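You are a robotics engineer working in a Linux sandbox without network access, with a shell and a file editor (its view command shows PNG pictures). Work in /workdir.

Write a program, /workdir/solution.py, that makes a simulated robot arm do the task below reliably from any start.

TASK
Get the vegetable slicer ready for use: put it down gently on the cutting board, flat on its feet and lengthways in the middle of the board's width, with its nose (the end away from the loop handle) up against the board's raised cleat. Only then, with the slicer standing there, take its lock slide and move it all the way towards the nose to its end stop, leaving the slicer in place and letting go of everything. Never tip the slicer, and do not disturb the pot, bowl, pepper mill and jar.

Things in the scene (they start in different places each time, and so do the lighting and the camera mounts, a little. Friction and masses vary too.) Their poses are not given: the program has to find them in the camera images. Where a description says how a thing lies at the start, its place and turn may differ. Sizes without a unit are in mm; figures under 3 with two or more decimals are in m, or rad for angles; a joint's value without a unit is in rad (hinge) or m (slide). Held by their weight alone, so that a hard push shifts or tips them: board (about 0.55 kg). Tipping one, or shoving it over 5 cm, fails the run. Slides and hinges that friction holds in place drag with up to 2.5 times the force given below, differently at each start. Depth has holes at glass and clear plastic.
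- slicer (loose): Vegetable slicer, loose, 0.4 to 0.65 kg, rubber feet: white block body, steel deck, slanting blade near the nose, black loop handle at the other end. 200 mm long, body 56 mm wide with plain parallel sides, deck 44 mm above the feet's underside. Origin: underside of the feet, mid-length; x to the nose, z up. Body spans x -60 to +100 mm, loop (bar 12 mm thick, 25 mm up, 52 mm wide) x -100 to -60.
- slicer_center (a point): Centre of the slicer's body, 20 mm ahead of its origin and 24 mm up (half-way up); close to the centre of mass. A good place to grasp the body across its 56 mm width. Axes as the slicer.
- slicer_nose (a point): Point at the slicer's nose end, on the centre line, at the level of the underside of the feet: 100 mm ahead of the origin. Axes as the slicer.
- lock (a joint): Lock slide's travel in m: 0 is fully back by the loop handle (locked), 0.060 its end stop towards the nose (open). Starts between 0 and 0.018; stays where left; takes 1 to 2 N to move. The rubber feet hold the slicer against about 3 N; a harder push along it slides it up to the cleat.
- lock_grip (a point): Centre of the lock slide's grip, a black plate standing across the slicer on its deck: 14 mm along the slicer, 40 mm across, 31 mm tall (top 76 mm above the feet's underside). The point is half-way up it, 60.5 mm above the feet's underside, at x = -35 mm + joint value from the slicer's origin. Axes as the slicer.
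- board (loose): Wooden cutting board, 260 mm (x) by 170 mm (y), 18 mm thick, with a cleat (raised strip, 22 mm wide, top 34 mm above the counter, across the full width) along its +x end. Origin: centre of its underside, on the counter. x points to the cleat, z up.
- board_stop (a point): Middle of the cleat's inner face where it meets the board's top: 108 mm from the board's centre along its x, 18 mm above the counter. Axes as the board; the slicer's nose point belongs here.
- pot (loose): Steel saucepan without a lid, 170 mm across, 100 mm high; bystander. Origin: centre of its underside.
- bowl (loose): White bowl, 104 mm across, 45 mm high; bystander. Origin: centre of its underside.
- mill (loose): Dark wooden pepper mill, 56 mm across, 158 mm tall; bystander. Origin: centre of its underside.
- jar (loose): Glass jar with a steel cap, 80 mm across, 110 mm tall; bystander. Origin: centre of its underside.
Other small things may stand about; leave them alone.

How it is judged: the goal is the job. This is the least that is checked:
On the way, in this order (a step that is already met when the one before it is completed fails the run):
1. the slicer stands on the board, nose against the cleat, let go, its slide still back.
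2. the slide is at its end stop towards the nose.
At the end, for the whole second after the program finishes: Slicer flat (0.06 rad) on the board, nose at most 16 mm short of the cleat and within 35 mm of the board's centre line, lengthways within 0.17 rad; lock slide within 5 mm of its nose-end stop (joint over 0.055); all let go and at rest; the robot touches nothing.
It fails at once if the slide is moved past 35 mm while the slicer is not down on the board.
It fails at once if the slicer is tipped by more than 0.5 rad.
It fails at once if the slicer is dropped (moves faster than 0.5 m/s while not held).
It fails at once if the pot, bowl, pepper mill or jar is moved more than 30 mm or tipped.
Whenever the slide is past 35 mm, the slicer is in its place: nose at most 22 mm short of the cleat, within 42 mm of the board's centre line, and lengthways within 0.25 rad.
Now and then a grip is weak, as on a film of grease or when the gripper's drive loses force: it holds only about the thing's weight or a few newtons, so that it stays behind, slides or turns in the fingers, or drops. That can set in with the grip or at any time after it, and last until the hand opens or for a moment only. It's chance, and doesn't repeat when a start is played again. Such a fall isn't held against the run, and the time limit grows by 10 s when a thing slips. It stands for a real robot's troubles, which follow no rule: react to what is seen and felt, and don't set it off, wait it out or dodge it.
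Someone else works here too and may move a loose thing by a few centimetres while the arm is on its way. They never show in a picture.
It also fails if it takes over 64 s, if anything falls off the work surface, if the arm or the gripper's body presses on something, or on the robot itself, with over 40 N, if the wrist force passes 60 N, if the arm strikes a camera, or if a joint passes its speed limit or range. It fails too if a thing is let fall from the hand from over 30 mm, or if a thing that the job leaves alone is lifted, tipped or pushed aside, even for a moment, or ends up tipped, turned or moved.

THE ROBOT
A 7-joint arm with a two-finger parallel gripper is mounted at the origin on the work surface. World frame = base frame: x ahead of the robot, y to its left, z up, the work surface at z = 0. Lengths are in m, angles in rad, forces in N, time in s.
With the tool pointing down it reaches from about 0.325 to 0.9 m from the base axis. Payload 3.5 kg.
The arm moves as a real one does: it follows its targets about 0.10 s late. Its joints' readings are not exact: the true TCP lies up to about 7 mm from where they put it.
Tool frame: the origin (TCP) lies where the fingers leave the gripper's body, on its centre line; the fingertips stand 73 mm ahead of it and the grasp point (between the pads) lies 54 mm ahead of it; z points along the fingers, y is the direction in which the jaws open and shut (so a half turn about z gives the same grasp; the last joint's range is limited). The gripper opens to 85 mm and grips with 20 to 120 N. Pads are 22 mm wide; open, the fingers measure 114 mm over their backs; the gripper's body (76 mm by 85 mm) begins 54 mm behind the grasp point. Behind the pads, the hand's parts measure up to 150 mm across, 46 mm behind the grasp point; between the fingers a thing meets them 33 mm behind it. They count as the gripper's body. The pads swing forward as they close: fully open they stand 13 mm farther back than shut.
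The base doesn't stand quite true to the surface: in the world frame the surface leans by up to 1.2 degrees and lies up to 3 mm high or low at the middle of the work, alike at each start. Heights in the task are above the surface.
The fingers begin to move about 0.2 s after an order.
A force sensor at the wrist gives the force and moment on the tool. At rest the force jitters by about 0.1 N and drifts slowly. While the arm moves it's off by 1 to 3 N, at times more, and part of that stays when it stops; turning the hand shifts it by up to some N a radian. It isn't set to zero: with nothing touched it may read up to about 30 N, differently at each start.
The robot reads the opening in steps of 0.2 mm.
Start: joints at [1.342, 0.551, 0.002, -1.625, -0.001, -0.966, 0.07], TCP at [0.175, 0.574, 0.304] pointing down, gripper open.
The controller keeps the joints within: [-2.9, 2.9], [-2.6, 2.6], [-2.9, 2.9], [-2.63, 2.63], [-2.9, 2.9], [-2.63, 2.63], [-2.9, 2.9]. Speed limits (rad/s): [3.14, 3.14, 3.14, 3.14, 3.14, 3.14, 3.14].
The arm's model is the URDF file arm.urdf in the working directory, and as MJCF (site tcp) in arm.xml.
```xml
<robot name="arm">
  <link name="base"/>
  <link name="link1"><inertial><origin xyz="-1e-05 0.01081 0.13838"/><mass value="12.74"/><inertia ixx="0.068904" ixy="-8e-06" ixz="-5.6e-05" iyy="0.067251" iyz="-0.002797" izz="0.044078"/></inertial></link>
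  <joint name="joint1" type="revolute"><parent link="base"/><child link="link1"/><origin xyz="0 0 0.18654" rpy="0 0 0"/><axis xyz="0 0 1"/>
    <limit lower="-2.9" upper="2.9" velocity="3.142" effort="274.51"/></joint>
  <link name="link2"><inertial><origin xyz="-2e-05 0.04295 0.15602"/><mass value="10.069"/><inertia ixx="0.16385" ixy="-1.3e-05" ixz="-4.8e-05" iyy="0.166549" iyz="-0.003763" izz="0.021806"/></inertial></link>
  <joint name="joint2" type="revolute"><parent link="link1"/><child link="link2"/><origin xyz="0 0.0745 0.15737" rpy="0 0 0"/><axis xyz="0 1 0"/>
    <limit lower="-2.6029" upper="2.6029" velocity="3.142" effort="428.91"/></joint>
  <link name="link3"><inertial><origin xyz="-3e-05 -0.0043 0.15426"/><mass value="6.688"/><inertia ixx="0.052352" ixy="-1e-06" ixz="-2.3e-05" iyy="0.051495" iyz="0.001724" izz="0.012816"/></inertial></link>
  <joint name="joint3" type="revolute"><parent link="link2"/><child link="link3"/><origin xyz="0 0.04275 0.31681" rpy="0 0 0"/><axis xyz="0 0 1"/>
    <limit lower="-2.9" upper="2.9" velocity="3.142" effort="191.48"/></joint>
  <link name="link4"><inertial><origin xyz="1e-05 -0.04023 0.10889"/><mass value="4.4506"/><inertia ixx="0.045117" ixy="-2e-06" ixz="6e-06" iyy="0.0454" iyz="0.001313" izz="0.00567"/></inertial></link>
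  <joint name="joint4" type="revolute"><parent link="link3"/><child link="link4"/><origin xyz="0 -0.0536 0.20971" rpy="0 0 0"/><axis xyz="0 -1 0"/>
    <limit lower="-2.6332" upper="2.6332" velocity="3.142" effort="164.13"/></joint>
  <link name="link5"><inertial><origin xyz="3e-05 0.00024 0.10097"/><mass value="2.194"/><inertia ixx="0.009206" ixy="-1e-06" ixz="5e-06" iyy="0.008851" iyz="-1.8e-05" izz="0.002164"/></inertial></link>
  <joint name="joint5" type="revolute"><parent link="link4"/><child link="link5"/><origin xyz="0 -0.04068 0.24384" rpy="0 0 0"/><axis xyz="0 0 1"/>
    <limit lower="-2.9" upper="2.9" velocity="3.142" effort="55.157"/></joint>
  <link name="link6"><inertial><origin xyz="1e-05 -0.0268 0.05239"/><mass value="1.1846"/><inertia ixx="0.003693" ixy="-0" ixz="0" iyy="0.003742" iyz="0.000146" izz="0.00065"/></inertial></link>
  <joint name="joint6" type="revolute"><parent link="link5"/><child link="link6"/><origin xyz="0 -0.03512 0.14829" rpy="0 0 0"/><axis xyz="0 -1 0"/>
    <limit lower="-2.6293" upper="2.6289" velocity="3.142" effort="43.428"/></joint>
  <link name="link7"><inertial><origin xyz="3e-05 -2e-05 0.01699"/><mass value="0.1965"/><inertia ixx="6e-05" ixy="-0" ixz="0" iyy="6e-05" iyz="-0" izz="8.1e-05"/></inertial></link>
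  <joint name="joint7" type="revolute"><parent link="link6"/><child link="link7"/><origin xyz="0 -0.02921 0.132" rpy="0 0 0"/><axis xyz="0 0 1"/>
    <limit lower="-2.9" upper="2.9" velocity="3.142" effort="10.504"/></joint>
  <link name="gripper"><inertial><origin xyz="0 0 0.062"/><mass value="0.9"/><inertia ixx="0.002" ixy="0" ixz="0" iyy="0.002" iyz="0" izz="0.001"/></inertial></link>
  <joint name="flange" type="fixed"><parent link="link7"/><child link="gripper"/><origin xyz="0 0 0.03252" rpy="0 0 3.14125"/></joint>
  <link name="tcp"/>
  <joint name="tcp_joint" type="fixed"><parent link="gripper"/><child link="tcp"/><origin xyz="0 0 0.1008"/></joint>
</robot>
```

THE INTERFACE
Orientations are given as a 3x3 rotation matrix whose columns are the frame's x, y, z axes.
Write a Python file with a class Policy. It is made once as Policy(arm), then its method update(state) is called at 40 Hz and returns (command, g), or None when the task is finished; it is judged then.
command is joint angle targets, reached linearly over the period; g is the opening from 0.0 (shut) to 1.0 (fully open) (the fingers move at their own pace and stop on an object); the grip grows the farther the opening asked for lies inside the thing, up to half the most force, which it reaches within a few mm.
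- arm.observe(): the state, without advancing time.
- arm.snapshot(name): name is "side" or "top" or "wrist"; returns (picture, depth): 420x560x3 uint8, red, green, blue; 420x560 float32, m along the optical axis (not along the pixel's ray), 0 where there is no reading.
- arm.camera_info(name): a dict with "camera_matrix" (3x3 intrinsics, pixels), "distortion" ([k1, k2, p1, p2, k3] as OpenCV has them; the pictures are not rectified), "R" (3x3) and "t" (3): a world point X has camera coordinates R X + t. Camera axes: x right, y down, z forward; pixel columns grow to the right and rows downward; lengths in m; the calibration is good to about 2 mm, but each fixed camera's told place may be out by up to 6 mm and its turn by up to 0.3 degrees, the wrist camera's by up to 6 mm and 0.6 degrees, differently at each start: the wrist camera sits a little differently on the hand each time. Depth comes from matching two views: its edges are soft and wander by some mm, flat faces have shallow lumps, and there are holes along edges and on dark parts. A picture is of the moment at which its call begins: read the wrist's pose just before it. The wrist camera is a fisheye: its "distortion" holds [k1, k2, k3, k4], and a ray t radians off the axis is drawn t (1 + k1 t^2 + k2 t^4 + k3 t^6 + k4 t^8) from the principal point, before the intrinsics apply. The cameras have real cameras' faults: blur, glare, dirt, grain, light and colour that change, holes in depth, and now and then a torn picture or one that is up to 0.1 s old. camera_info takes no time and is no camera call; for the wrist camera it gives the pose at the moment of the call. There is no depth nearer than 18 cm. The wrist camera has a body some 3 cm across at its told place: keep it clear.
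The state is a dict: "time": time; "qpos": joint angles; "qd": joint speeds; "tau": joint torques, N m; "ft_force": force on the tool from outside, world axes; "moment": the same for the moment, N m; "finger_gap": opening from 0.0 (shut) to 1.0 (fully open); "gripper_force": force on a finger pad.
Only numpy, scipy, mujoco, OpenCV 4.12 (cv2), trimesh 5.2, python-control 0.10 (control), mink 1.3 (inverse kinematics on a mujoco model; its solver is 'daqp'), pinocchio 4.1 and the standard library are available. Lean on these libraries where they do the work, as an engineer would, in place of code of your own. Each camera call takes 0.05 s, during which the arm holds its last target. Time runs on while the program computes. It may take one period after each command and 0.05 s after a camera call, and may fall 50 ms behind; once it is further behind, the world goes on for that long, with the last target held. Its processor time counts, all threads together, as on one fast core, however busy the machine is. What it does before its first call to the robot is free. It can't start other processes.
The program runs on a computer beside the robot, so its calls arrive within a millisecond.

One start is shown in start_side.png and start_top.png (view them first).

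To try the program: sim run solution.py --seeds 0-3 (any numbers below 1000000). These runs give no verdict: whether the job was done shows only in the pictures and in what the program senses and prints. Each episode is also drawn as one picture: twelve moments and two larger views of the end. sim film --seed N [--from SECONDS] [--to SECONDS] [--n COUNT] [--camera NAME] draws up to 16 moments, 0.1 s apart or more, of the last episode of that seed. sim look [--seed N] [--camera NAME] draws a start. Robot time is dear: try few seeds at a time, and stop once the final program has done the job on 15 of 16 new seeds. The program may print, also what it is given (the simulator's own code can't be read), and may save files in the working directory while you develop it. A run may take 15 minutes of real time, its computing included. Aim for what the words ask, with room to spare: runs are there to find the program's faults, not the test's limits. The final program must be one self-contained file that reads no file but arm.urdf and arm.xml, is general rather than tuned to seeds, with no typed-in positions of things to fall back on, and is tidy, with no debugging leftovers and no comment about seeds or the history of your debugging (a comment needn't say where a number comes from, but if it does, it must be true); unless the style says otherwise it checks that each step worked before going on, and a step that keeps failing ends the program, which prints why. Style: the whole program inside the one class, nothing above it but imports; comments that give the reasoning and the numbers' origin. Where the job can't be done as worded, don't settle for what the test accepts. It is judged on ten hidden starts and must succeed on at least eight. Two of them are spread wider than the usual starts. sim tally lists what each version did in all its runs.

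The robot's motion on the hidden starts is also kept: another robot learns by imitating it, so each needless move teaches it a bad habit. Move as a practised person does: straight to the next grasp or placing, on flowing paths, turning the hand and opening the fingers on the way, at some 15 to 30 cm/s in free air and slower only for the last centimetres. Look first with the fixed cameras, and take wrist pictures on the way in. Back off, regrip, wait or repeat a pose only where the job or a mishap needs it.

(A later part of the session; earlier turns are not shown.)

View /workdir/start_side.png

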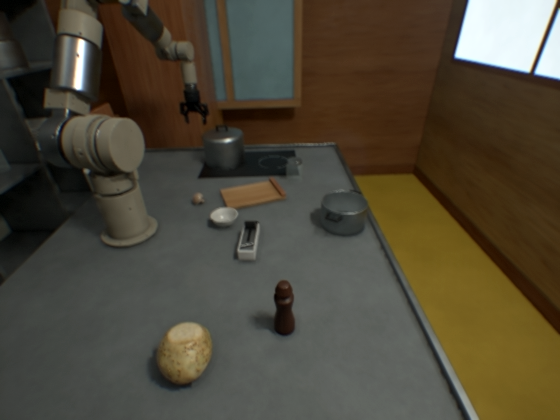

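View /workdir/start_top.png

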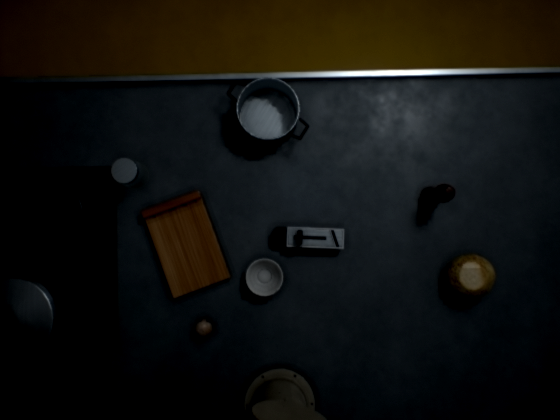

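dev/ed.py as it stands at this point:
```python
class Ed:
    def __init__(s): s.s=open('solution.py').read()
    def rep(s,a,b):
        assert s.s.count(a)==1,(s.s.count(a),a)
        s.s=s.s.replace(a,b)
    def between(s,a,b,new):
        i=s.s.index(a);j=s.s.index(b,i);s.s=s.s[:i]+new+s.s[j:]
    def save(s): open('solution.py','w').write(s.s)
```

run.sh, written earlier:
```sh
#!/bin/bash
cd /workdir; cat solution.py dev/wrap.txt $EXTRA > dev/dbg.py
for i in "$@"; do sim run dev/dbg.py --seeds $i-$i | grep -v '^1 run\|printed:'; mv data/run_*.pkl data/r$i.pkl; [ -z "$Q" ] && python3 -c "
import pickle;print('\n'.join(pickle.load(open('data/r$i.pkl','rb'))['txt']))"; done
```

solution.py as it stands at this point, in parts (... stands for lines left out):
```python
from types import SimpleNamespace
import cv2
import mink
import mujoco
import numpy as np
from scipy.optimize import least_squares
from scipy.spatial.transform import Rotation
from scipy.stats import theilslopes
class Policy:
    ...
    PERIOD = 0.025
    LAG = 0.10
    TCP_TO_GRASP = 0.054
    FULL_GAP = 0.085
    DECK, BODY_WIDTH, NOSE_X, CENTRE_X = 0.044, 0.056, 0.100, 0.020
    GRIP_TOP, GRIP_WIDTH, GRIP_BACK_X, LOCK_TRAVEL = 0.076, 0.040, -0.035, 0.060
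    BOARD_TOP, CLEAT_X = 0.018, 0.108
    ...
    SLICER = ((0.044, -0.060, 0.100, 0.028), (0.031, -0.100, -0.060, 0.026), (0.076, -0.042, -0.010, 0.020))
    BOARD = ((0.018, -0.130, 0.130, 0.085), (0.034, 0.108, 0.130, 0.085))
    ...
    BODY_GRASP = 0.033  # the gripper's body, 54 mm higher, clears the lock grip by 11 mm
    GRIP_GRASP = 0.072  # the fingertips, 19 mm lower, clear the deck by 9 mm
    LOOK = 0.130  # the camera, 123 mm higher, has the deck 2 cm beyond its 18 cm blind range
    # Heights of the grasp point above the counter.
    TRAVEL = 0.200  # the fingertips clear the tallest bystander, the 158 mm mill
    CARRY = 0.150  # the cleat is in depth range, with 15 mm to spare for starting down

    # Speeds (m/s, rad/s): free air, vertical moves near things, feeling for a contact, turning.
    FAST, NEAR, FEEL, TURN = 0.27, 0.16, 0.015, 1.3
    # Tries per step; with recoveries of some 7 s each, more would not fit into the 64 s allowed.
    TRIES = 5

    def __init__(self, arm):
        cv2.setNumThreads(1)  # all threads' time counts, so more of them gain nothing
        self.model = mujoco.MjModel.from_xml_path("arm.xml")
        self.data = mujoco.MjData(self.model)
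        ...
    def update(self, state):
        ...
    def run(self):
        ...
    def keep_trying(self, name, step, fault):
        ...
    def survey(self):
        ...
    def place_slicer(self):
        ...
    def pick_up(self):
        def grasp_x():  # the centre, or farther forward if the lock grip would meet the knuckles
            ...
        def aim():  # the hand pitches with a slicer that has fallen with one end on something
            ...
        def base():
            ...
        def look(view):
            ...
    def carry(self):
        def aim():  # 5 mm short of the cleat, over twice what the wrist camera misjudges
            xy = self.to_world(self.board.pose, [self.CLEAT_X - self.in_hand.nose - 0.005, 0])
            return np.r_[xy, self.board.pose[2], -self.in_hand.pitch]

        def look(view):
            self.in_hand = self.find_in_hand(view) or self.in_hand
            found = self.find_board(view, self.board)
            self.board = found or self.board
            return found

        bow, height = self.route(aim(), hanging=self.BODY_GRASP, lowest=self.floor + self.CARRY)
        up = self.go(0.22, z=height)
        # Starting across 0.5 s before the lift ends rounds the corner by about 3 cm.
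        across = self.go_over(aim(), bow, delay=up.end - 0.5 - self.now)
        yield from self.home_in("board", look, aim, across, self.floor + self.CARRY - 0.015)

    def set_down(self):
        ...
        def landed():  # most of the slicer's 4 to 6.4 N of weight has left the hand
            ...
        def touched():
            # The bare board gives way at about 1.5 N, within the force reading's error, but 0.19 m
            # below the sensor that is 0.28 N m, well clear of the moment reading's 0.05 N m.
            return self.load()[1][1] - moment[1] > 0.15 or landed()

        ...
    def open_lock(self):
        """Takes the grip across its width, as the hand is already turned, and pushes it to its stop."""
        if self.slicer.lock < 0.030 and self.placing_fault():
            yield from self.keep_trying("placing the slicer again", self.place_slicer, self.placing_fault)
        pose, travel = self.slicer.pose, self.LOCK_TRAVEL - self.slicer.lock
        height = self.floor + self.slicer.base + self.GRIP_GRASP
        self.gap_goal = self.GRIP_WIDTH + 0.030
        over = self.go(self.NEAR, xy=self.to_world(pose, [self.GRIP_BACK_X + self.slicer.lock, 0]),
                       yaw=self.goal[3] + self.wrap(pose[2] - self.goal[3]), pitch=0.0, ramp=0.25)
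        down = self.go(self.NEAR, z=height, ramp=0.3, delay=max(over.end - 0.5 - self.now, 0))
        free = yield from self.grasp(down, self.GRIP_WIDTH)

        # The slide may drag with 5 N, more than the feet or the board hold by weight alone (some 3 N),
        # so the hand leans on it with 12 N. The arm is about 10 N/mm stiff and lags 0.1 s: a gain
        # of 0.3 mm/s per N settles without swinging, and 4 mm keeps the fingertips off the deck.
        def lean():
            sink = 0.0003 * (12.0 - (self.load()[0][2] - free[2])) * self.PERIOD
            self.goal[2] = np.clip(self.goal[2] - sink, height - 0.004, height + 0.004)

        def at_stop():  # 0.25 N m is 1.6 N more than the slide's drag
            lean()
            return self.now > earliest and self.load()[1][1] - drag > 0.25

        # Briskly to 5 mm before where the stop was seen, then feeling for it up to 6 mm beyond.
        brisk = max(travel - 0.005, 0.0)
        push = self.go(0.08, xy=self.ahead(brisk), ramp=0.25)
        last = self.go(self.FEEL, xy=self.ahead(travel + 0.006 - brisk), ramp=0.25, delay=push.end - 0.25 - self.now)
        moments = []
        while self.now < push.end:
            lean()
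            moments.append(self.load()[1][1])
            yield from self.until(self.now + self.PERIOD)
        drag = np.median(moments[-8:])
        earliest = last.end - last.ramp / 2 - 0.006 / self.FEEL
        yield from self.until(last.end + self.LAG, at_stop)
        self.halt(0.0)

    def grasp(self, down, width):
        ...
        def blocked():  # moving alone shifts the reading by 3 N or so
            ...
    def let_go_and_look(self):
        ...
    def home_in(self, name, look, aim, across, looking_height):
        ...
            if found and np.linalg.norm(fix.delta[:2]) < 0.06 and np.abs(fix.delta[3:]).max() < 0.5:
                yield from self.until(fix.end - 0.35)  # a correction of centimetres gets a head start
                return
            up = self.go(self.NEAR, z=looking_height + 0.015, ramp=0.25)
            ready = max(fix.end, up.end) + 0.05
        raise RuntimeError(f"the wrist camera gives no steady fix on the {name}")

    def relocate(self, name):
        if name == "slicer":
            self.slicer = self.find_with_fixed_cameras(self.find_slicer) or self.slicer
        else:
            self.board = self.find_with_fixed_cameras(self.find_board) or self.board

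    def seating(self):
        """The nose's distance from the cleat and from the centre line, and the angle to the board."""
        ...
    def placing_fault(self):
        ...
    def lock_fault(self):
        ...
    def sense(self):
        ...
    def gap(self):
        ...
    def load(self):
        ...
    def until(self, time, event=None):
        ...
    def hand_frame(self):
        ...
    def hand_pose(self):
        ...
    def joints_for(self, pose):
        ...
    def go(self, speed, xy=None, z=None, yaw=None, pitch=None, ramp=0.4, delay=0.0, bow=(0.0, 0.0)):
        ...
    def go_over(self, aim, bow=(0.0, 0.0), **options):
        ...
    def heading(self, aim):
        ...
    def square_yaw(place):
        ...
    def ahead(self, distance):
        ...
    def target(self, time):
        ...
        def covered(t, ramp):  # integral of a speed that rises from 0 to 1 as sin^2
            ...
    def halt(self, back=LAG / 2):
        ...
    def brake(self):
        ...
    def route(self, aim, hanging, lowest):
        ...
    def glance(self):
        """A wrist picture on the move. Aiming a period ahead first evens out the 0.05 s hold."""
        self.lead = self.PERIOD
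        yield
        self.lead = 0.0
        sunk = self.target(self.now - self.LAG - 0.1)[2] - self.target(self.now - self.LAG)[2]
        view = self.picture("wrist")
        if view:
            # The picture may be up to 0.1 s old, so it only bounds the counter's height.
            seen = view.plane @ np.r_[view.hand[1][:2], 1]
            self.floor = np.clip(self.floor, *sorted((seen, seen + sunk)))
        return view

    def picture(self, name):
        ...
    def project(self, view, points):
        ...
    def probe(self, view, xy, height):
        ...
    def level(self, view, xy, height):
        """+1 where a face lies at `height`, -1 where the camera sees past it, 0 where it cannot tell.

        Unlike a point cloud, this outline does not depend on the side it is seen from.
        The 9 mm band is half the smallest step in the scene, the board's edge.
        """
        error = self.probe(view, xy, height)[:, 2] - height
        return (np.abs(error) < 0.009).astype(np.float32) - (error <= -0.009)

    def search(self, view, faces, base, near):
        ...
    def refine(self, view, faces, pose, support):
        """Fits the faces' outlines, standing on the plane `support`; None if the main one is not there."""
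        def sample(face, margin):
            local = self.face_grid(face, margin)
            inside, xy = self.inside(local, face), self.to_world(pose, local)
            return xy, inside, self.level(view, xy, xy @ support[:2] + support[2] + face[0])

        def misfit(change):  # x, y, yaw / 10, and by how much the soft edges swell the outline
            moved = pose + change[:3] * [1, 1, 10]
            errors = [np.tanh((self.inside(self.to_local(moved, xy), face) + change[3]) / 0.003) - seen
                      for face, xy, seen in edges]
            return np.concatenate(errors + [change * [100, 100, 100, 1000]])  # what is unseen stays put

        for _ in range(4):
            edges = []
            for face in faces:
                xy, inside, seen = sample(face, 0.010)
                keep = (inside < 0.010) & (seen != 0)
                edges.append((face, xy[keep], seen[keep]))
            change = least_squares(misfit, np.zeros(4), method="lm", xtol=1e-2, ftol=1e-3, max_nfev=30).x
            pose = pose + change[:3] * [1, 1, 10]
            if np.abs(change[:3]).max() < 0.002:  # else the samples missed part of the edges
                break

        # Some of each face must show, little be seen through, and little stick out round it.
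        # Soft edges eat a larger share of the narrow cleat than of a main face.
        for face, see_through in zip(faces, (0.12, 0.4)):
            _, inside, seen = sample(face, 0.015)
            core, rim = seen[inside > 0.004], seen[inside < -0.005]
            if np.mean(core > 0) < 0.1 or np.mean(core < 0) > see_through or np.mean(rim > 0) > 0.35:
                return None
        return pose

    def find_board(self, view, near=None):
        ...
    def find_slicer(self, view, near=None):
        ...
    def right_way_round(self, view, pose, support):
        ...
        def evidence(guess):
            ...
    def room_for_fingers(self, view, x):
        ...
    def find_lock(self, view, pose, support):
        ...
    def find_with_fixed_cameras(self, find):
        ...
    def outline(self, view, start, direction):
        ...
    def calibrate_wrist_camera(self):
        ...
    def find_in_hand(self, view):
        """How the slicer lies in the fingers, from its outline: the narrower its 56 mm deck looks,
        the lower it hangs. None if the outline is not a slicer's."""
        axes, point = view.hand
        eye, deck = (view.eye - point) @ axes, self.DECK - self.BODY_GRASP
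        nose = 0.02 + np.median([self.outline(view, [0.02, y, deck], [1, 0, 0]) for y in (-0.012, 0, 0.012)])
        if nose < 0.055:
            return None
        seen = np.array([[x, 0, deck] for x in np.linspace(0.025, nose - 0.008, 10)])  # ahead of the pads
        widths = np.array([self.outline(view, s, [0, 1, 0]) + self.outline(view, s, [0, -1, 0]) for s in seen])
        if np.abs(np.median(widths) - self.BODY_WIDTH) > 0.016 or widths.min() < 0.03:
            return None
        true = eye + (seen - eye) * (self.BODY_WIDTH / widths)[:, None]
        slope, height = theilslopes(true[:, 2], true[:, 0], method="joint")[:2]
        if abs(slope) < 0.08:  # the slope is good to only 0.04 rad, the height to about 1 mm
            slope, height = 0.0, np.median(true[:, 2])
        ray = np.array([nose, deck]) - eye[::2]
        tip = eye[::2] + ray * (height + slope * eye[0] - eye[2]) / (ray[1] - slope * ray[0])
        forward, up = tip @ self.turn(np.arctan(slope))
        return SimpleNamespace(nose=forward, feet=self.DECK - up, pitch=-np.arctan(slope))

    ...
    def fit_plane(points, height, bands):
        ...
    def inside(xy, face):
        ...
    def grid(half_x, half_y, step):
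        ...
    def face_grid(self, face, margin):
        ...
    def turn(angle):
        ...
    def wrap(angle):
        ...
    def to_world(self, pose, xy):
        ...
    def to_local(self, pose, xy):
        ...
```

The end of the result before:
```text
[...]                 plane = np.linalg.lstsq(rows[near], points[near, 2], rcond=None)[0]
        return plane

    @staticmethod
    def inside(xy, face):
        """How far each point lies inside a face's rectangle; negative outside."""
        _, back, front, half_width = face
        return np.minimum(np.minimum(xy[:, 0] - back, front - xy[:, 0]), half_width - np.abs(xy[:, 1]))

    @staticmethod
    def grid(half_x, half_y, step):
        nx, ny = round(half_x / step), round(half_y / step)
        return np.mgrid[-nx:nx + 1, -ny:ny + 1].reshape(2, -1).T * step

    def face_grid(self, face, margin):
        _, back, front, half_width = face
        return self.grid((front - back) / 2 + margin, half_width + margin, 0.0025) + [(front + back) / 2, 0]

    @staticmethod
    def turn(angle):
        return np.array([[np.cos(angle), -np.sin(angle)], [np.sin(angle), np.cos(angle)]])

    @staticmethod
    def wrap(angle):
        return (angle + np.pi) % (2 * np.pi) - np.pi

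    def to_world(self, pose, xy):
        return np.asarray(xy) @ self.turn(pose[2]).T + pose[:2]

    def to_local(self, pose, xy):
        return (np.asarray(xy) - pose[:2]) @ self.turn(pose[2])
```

```bash
cd /workdir; python3 - <<'E'
import sys;sys.path.insert(0,'dev')
from ed import Ed
e=Ed()
e.rep("leans on it with 12 N.","leans on it with 18 N.")
e.rep("(12.0 - (self.load()","(18.0 - (self.load()")
e.rep('''        # Briskly to 5 mm before where the stop was seen, then feeling for it up to 6 mm beyond.
''','''        # After 0.2 s for the lean to build up: briskly to 5 mm before where the stop was seen,
        # then feeling for it up to 6 mm beyond.
''')
e.rep("push = self.go(0.08, xy=self.ahead(brisk), ramp=0.25)","push = self.go(0.08, xy=self.ahead(brisk), ramp=0.25, delay=0.2)")
e.rep('''            # The picture may be up to 0.1 s old, so it only bounds the counter's height.
''','''            # The picture may be up to 0.1 s old, so it only bounds the counter's height. The height
            # from elsewhere is itself off by up to 5 mm, so a small disagreement is split evenly.
''')
e.rep('''            self.floor = np.clip(self.floor, *sorted((seen, seen + sunk)))
''','''            bounded = np.clip(self.floor, *sorted((seen, seen + sunk)))
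            self.floor = (bounded + seen) / 2 if abs(bounded - seen) < 0.006 else bounded
''')
e.rep("the height to about 1 mm","the height to about 2 mm")
e.rep("# Starting across 0.5 s before the lift ends rounds the corner by about 3 cm.","# Overlapping by 0.5 s rounds the corner: 3 cm along, the hand is within 1 cm of its height.")
e.rep("# Tries per step; with recoveries of some 7 s each, more would not fit into the 64 s allowed.","# Tries per step. A further try costs up to 10 s, so five still fit into the 64 s allowed.")
e.rep("is half the smallest step in the scene, the board's edge.","is half the board's thickness.")
e.rep("None if the main one is not there.","None if they are not there.")
e.rep('''gives way at about 1.5 N, within the force reading's error, but 0.19 m
            # below the sensor that is 0.28 N m, well clear of the moment reading's 0.05 N m.''','''gives way at about 1.5 N, within the force reading's error. So far below
            # the sensor, though, that is some 0.25 N m, well clear of the moment's 0.05 N m of noise.''')
e.rep('''            hand''' if False else '''    def relocate(self, name):
''','''    def relocate(self, name):
        """Asks the fixed cameras for a thing that the wrist camera has lost."""
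''')
e.save()
E
cat > dev/f5.txt <<'E'

_B2=Policy
class Policy(_B2):
    n=0
    def find_slicer(s,v,near=None):
        r=super().find_slicer(v,near)
        if v.wrist and r:
            s.n+=1
            if s.n==1: r.pitch=0.2
            if s.n==2: r.lock+=0.010
        return r
E
dev/run.sh 102; EXTRA=dev/f5.txt dev/run.sh 107; sed -n 278,470p solution.py; awk 'length>120' solution.py
```

```text
seed 102: ran (15.1 s, 0.28 s of it while the program computed)
  peaks (forces smoothed over 0.04 s; joint_speed as a share of its limit): {'wrist_N': 20.77, 'joint_speed': 0.49}; upsets: ['slicer was moved 26 mm at 1.7 s']
    Done: nose 0 mm from the cleat, 1 mm off the centre line, 0.00 rad askew, slide at 60 mm.
seed 102 drawn, picture: /workdir/pics/film_36_102.png
 0.10 S pose=[0.5155 0.325  2.8529] base=0.0006 pitch=-0.0 tilt=0.0 lock=0.0 fl 0.0 wide
 0.10 B pose=[ 0.514  -0.3086  0.0312] fl 0.0
 0.37 route [0. 0.] 0.219 shift -0.0002
 2.44 S pose=[0.4857 0.3248 2.8494] base=0.0003 pitch=-0.0037 tilt=0.0046 lock=0.004 fl -0.0004 
 4.12 route [0. 0.] 0.15 shift -0.0002
 7.44 H nose=0.0812 feet=0.0314 pitch=-0.0
 7.44 B pose=[ 0.5033 -0.3153  0.0533] fl -0.0006
 8.92 halt left [3.3 0.  0. ]
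 9.27 halt left [  0.    0.  -13.3]
10.27 B pose=[ 0.5042 -0.315   0.049 ] fl -0.0007
10.27 S pose=[ 0.5124 -0.316   0.0527] base=0.0185 pitch=-0.0039 tilt=0.0044 lock=0.005 fl -0.0007 
10.27 seat [0.     0.0011 0.0037]
10.27 seat [0.     0.0011 0.0037]
12.89 halt left [ 1.6 -0.   0. ]
13.74 B pose=[ 0.507  -0.3179  0.0504] fl -0.0007
13.74 S pose=[ 0.5163 -0.3185  0.0522] base=0.0187 pitch=-0.0058 tilt=0.013 lock=0.06 fl -0.0007 
13.74 seat [0.     0.001  0.0017]
seed 107: ran (18.42 s, 0.24 s of it while the program computed)
  peaks (forces smoothed over 0.04 s; joint_speed as a share of its limit): {'wrist_N': 21.06, 'joint_speed': 0.58}
    14.1 s, opening the lock: the slide is only at 54 mm.
    Done: nose 0 mm from the cleat, 1 mm off the centre line, 0.01 rad askew, slide at 59 mm.
seed 107 drawn, picture: /workdir/pics/film_37_107.png
 0.10 S pose=[0.4545 0.1914 4.4828] base=0.0012 pitch=-0.0 tilt=0.0 lock=0.0 fl 0.0 wide
 0.10 B pose=[ 0.4324 -0.2811  0.3951] fl 0.0
 0.34 route [0. 0.] 0.219 shift -0.0022
 3.24 S pose=[0.4579 0.191  4.4712] base=0.0004 pitch=0.0015 tilt=0.007 lock=0.016 fl 0.0073 
 4.72 route [0. 0.] 0.157 shift -0.0022
 7.39 H nose=0.0844 feet=0.0294 pitch=-0.1877
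 7.39 B pose=[ 0.429  -0.279   0.4002] fl 0.0052
 9.17 halt left [0. 0. 0.]
 9.59 halt left [  0.    0.  -12.1]
10.62 B pose=[ 0.4285 -0.2777  0.3878] fl 0.0043
10.62 S pose=[ 0.4367 -0.2759  0.4036] base=0.0181 pitch=-0.0036 tilt=0.0038 lock=0.015 fl 0.0043 
10.62 seat [0.     0.0002 0.0158]
10.62 seat [0.     0.0002 0.0158]
13.29 halt left [0. 0. 0.]
14.14 B pose=[ 0.4288 -0.2777  0.3896] fl 0.004
14.14 S pose=[ 0.4365 -0.2758  0.4054] base=0.0182 pitch=-0.0023 tilt=0.0043 lock=0.054 fl 0.004 
16.22 halt left [ 3.5 -0.   0. ]
17.07 B pose=[ 0.4298 -0.2778  0.3899] fl 0.004
17.07 S pose=[ 0.4379 -0.2766  0.4031] base=0.0182 pitch=-0.0039 tilt=0.0086 lock=0.059 fl 0.004 
17.07 seat [0.     0.0006 0.0132]
        # Ordered 0.35 s ahead, the fingers start to move when the pads are beside the thing.
        # Once they are about to touch it, their own push on it is no sign of trouble.
        if not (yield from self.until(down.end - 0.35, blocked)):
            self.gap_goal = width - 0.012  # far enough inside for the full grip
            yield from self.until(down.end + self.LAG, lambda: blocked() or self.gap() < width + 0.007)
        if blocked() and self.gap() > width + 0.007:
            self.halt(self.LAG)
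            raise InterruptedError("the fingers came down on something")
        firm = yield from self.until(self.now + 0.9, lambda: self.state["gripper_force"] > 40.0)
        if abs(self.gap() - width) > 0.006:
            raise InterruptedError(f"the fingers closed to {self.gap() * 1e3:.0f} mm")
        if not firm:
            raise InterruptedError("the grip is weak")
        self.held_width = width
        return force

    def let_go_and_look(self):
        """Opens the fingers, rises until the wrist camera has depth, and finds both things anew."""
        self.held_width = None
        gap = self.gap()
        self.gap_goal = min(max(gap + 0.016, 0.072), self.FULL_GAP)
        yield from self.until(self.now + 0.6, lambda: self.gap() > min(gap + 0.002, self.gap_goal - 0.002))
        for height in (self.BOARD_TOP + self.LOOK, self.BOARD_TOP + self.LOOK, self.TRAVEL + 0.05):
            up = self.go(0.22, z=max(self.floor + height, self.goal[2]), ramp=0.3)
            yield from self.until(up.end - 0.05)
            view = yield from self.glance()
            if view:
                self.board = self.find_board(view, self.board) or self.board
                under = SimpleNamespace(pose=np.r_[self.ahead(-self.CENTRE_X), self.goal[3]], base=self.BOARD_TOP)
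                found = self.find_slicer(view, under) or self.find_slicer(view, self.slicer) or self.find_slicer(view)
                if found:
                    self.slicer = found
                    return
            self.gap_goal = self.FULL_GAP
        self.slicer = self.find_with_fixed_cameras(self.find_slicer)
        if not self.slicer:
            raise RuntimeError("the slicer is not to be seen standing on its feet")

    def home_in(self, name, look, aim, across, looking_height):
        """Curves the stroke `across` downwards and corrects the aim from a wrist picture on the way.

        The picture is taken as late as there is depth, in case the thing has been moved, and when
        the hand goes straight down, so that a stale one misleads only in height. The stroke runs on
        35 mm below `looking_height`, still above everything, so that the next one can take over.
        """
        early = min(0.2 + max(self.goal[2] - looking_height, 0.0) / self.NEAR, 0.6)
        down = self.go(self.NEAR, z=looking_height - 0.035, delay=max(across.end - early - self.now, 0.0))
        ready = max(across.end + 0.025, down.end - down.ramp - 0.075)
        for count in range(6):
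            yield from self.until(ready)
            view = yield from self.glance()
            found = view and look(view)
            if not found and count:  # not merely a torn picture, then
                self.relocate(name)
            fix = self.go_over(aim())
            if found and np.linalg.norm(fix.delta[:2]) < 0.06 and np.abs(fix.delta[3:]).max() < 0.5:
                yield from self.until(fix.end - 0.35)  # a correction of centimetres gets a head start
                return
            up = self.go(self.NEAR, z=looking_height + 0.015, ramp=0.25)
            ready = max(fix.end, up.end) + 0.05
        raise RuntimeError(f"the wrist camera gives no steady fix on the {name}")

    def relocate(self, name):
        """Asks the fixed cameras for a thing that the wrist camera has lost."""
        if name == "slicer":
            self.slicer = self.find_with_fixed_cameras(self.find_slicer) or self.slicer
        else:
            self.board = self.find_with_fixed_cameras(self.find_board) or self.board

    def seating(self):
        """The nose's distance from the cleat and from the centre line, and the angle to the board."""
        x, y = self.to_local(self.board.pose, self.to_world(self.slicer.pose, [self.NOSE_X, 0]))
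        return max(self.CLEAT_X - x, 0.0), abs(y), abs(self.wrap(self.slicer.pose[2] - self.board.pose[2]))

    def placing_fault(self):
        """What is wrong with the slicer's place, by limits under half of those the task allows."""
        gap, aside, askew = self.seating()
        if abs(self.slicer.base - self.BOARD_TOP) > 0.006 or self.slicer.tilt > 0.05:
            return "the slicer is not flat on the board"
        if gap > 0.006 or aside > 0.015 or askew > 0.08:
            return f"the slicer is {gap * 1e3:.0f} mm short, {aside * 1e3:.0f} mm aside and {askew:.2f} rad askew"
        return None

    def lock_fault(self):
        if self.slicer.lock < self.LOCK_TRAVEL - 0.003:  # it is measured to about 2 mm
            return f"the slide is only at {self.slicer.lock * 1e3:.0f} mm"
        return None

    # ------------------------------------------------------------------ feeling

    def sense(self):
        self.state = self.arm.observe()
        self.now = self.state["time"]

    def gap(self):
        return self.state["finger_gap"] * self.FULL_GAP

    def load(self):
        """Wrist force and moment in the hand's axes (x to the nose, z up). Only changes mean anything."""
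        axes = self.counter[0] @ self.hand_frame()[0]
        return self.state["ft_force"] @ axes, self.state["moment"] @ axes

    def until(self, time, event=None):
        """Lets the motion run until `time`, or returns True at `event`. Watches the grip meanwhile."""
        while True:
            if self.held_width and self.gap() < self.held_width - 0.008:
                raise InterruptedError("it slipped out of the fingers")
            if event and event():
                return True
            if self.now > time - 1e-6:
                return False
            yield

    # ------------------------------------------------------------------ moving

    def hand_frame(self):
        """Axes (x to the camera's side, z up) and grasp point of the hand, from the joint readings."""
        self.data.qpos[:] = self.state["qpos"]
        mujoco.mj_kinematics(self.model, self.data)
        lean, origin = self.counter
        axes = lean.T @ self.data.site_xmat[0].reshape(3, 3) * [1, -1, -1]
        return axes, lean.T @ (self.data.site_xpos[0] - origin) - axes[:, 2] * self.TCP_TO_GRASP

    def hand_pose(self):
        axes, point = self.hand_frame()
        return np.r_[point, Rotation.from_matrix(axes).as_euler("ZYX")[:2]]

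    def joints_for(self, pose):
        lean, origin = self.counter
        tool = lean @ Rotation.from_euler("ZY", pose[3:]).as_matrix() * [1, -1, -1]
        tcp = lean @ pose[:3] + origin - tool[:, 2] * self.TCP_TO_GRASP
        self.tool_task.set_target(mink.SE3.from_rotation_and_translation(mink.SO3.from_matrix(tool), tcp))
        self.posture_task.set_target(np.r_[np.zeros(6), np.clip(self.square_yaw(pose) - pose[3], -2.1, 2.1)])
        for _ in range(2):  # from the last period's solution, two steps converge
            speeds = mink.solve_ik(self.config, [self.tool_task, self.posture_task], self.PERIOD, "daqp",
                                   damping=1e-3, limits=self.limits)
            self.config.integrate_inplace(speeds, self.PERIOD)
        return self.config.q

    def go(self, speed, xy=None, z=None, yaw=None, pitch=None, ramp=0.4, delay=0.0, bow=(0.0, 0.0)):
        """Adds a stroke that changes the named parts of the goal: ramp up, cruise, ramp down."""
        goal = self.goal.copy()
        for part, value in ((slice(0, 2), xy), (2, z), (3, yaw), (4, pitch)):
            if value is not None:
                goal[part] = value
        delta = goal - self.goal
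        span = max(np.linalg.norm(delta[:3]) / speed, np.abs(delta[3:]).max() / self.TURN, ramp)
        start = self.now + delay
        stroke = SimpleNamespace(delta=delta, bow=np.r_[bow, 0, 0, 0], start=start, span=span, ramp=ramp,
                                 end=start + span + ramp)
        self.strokes = [s for s in self.strokes if s.end > self.now - self.LAG] + [stroke]
        self.goal = goal
        return stroke

    def go_over(self, aim, bow=(0.0, 0.0), **options):
        """A stroke to above `aim`, which is (x, y, yaw, pitch). Short ones take shorter ramps."""
        ramp = np.clip(np.sqrt(np.linalg.norm(aim[:2] - self.goal[:2]) / 0.4), 0.15, 0.4)
        yaw = self.heading(aim)
        ramp = max(ramp, min(abs(yaw - self.goal[3]), 0.4))
        return self.go(self.FAST, xy=aim[:2], yaw=yaw, pitch=aim[3], bow=bow, ramp=ramp, **options)

    def heading(self, aim):
        """The aim's yaw, wound so that joint 7 can reach it; no extra turn for a small correction."""
        change = self.wrap(aim[2] - self.goal[3])
        middle = self.square_yaw(aim)
        if abs(change) < 0.5 and abs(self.goal[3] + change - middle) < np.pi + 0.15:
            return self.goal[3] + change
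        return middle + self.wrap(aim[2] - middle)

    @staticmethod
    def square_yaw(place):
        """The hand's yaw at `place` with joint 7 at zero; the links' sideways offsets add up to 41 mm."""
        return np.arctan2(place[1], place[0]) + np.arcsin(0.041 / np.linalg.norm(place[:2]))

    def ahead(self, distance):
        return self.to_world(self.goal[[0, 1, 3]], [distance, 0])

    def target(self, time):
        """The hand's pose at `time`: the goal less what each stroke has still to cover."""
        def covered(t, ramp):  # integral of a speed that rises from 0 to 1 as sin^2
            t = max(t, 0.0)
            return t - ramp / 2 if t > ramp else t / 2 - ramp / (2 * np.pi) * np.sin(np.pi * t / ramp)

        pose = self.goal.copy()
        for s in self.strokes:
            done = (covered(time - s.start, s.ramp) - covered(time - s.start - s.span, s.ramp)) / s.span
            pose += s.delta * (done - 1) + s.bow * 4 * done * (1 - done)
        return pose

    def halt(self, back=LAG / 2):
        """Stops dead at a contact, with the target `back` seconds nearer to where the lagging arm is."""
        self.goal, self.strokes = self.target(self.now - back), []
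```

```bash
cd /workdir; python3 - <<'E'
import sys;sys.path.insert(0,'dev')
from ed import Ed
e=Ed()
e.rep("self.LOCK_TRAVEL - 0.003:  # it is measured to about 2 mm","self.LOCK_TRAVEL - 0.0025:  # it is measured to about 2 mm")
e.rep("still above everything, so that the next one can take over.","still clear of lock grip and cleat, for the next one to take over.")
e.save()
E
sim run solution.py --seeds 2000-2003; sim run solution.py --seeds 2004-2007; ls -t pics | head
```

```text
seed 2000: ran (15.82 s, 0.17 s of it while the program computed)
  peaks (forces smoothed over 0.04 s; joint_speed as a share of its limit): {'wrist_N': 24.3, 'joint_speed': 0.23}; upsets: ['slicer was moved 18 mm at 3.2 s']
  printed:
    Done: nose 0 mm from the cleat, 1 mm off the centre line, 0.00 rad askew, slide at 60 mm.
seed 2001: ran (16.74 s, 0.19 s of it while the program computed)
  peaks (forces smoothed over 0.04 s; joint_speed as a share of its limit): {'wrist_N': 24.97, 'joint_speed': 0.3}
  printed:
    Done: nose 0 mm from the cleat, 0 mm off the centre line, 0.00 rad askew, slide at 60 mm.
seed 2002: ran (22.38 s, 0.23 s of it while the program computed)
  peaks (forces smoothed over 0.04 s; joint_speed as a share of its limit): {'wrist_N': 22.95, 'joint_speed': 0.26}
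  printed:
    12.2 s, placing the slicer: the slicer is not flat on the board.
    Done: nose 0 mm from the cleat, 0 mm off the centre line, 0.00 rad askew, slide at 60 mm.
seed 2003: ran (16.51 s, 0.16 s of it while the program computed)
  peaks (forces smoothed over 0.04 s; joint_speed as a share of its limit): {'wrist_N': 25.38, 'joint_speed': 0.24}
  printed:
    Done: nose 0 mm from the cleat, 0 mm off the centre line, 0.00 rad askew, slide at 61 mm.
seed 2000 drawn, picture: /workdir/pics/film_41_2000.png
seed 2001 drawn, picture: /workdir/pics/film_41_2001.png
seed 2002 drawn, picture: /workdir/pics/film_41_2002.png
seed 2003 drawn, picture: /workdir/pics/film_41_2003.png
4 run
seed 2004: ran (15.02 s, 0.19 s of it while the program computed)
  peaks (forces smoothed over 0.04 s; joint_speed as a share of its limit): {'wrist_N': 25.39, 'joint_speed': 0.42}; upsets: ['slicer was moved 35 mm at 2.9 s']
  printed:
    Done: nose 0 mm from the cleat, 0 mm off the centre line, 0.00 rad askew, slide at 60 mm.
seed 2005: ran (18.56 s, 0.18 s of it while the program computed)
  peaks (forces smoothed over 0.04 s; joint_speed as a share of its limit): {'wrist_N': 23.81, 'joint_speed': 0.56}; upsets: ['slicer was moved 27 mm at 2.9 s']
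  printed:
    5.6 s, placing the slicer: it slipped out of the fingers.
    6.5 s, placing the slicer: the slicer is not flat on the board.
    Done: nose 0 mm from the cleat, 0 mm off the centre line, 0.01 rad askew, slide at 60 mm.
seed 2006: ran (14.34 s, 0.19 s of it while the program computed)
  peaks (forces smoothed over 0.04 s; joint_speed as a share of its limit): {'wrist_N': 23.22, 'joint_speed': 0.48}; upsets: ['slicer was moved 24 mm at 2.1 s']
  printed:
    Done: nose 0 mm from the cleat, 2 mm off the centre line, 0.01 rad askew, slide at 60 mm.
seed 2007: ran (16.04 s, 0.24 s of it while the program computed)
  peaks (forces smoothed over 0.04 s; joint_speed as a share of its limit): {'wrist_N': 24.68, 'joint_speed': 0.45}; upsets: ['slicer was moved 34 mm at 3.6 s']
  printed:
    Done: nose 0 mm from the cleat, 2 mm off the centre line, 0.00 rad askew, slide at 59 mm.
seed 2004 drawn, picture: /workdir/pics/film_45_2004.png
seed 2005 drawn, picture: /workdir/pics/film_45_2005.png
seed 2006 drawn, picture: /workdir/pics/film_45_2006.png
seed 2007 drawn, picture: /workdir/pics/film_45_2007.png
4 run
film_45_2007.png
film_45_2006.png
film_45_2005.png
film_45_2004.png
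film_41_2003.png
film_41_2002.png
film_41_2001.png
film_41_2000.png
film_37_107.png
film_36_102.png
```

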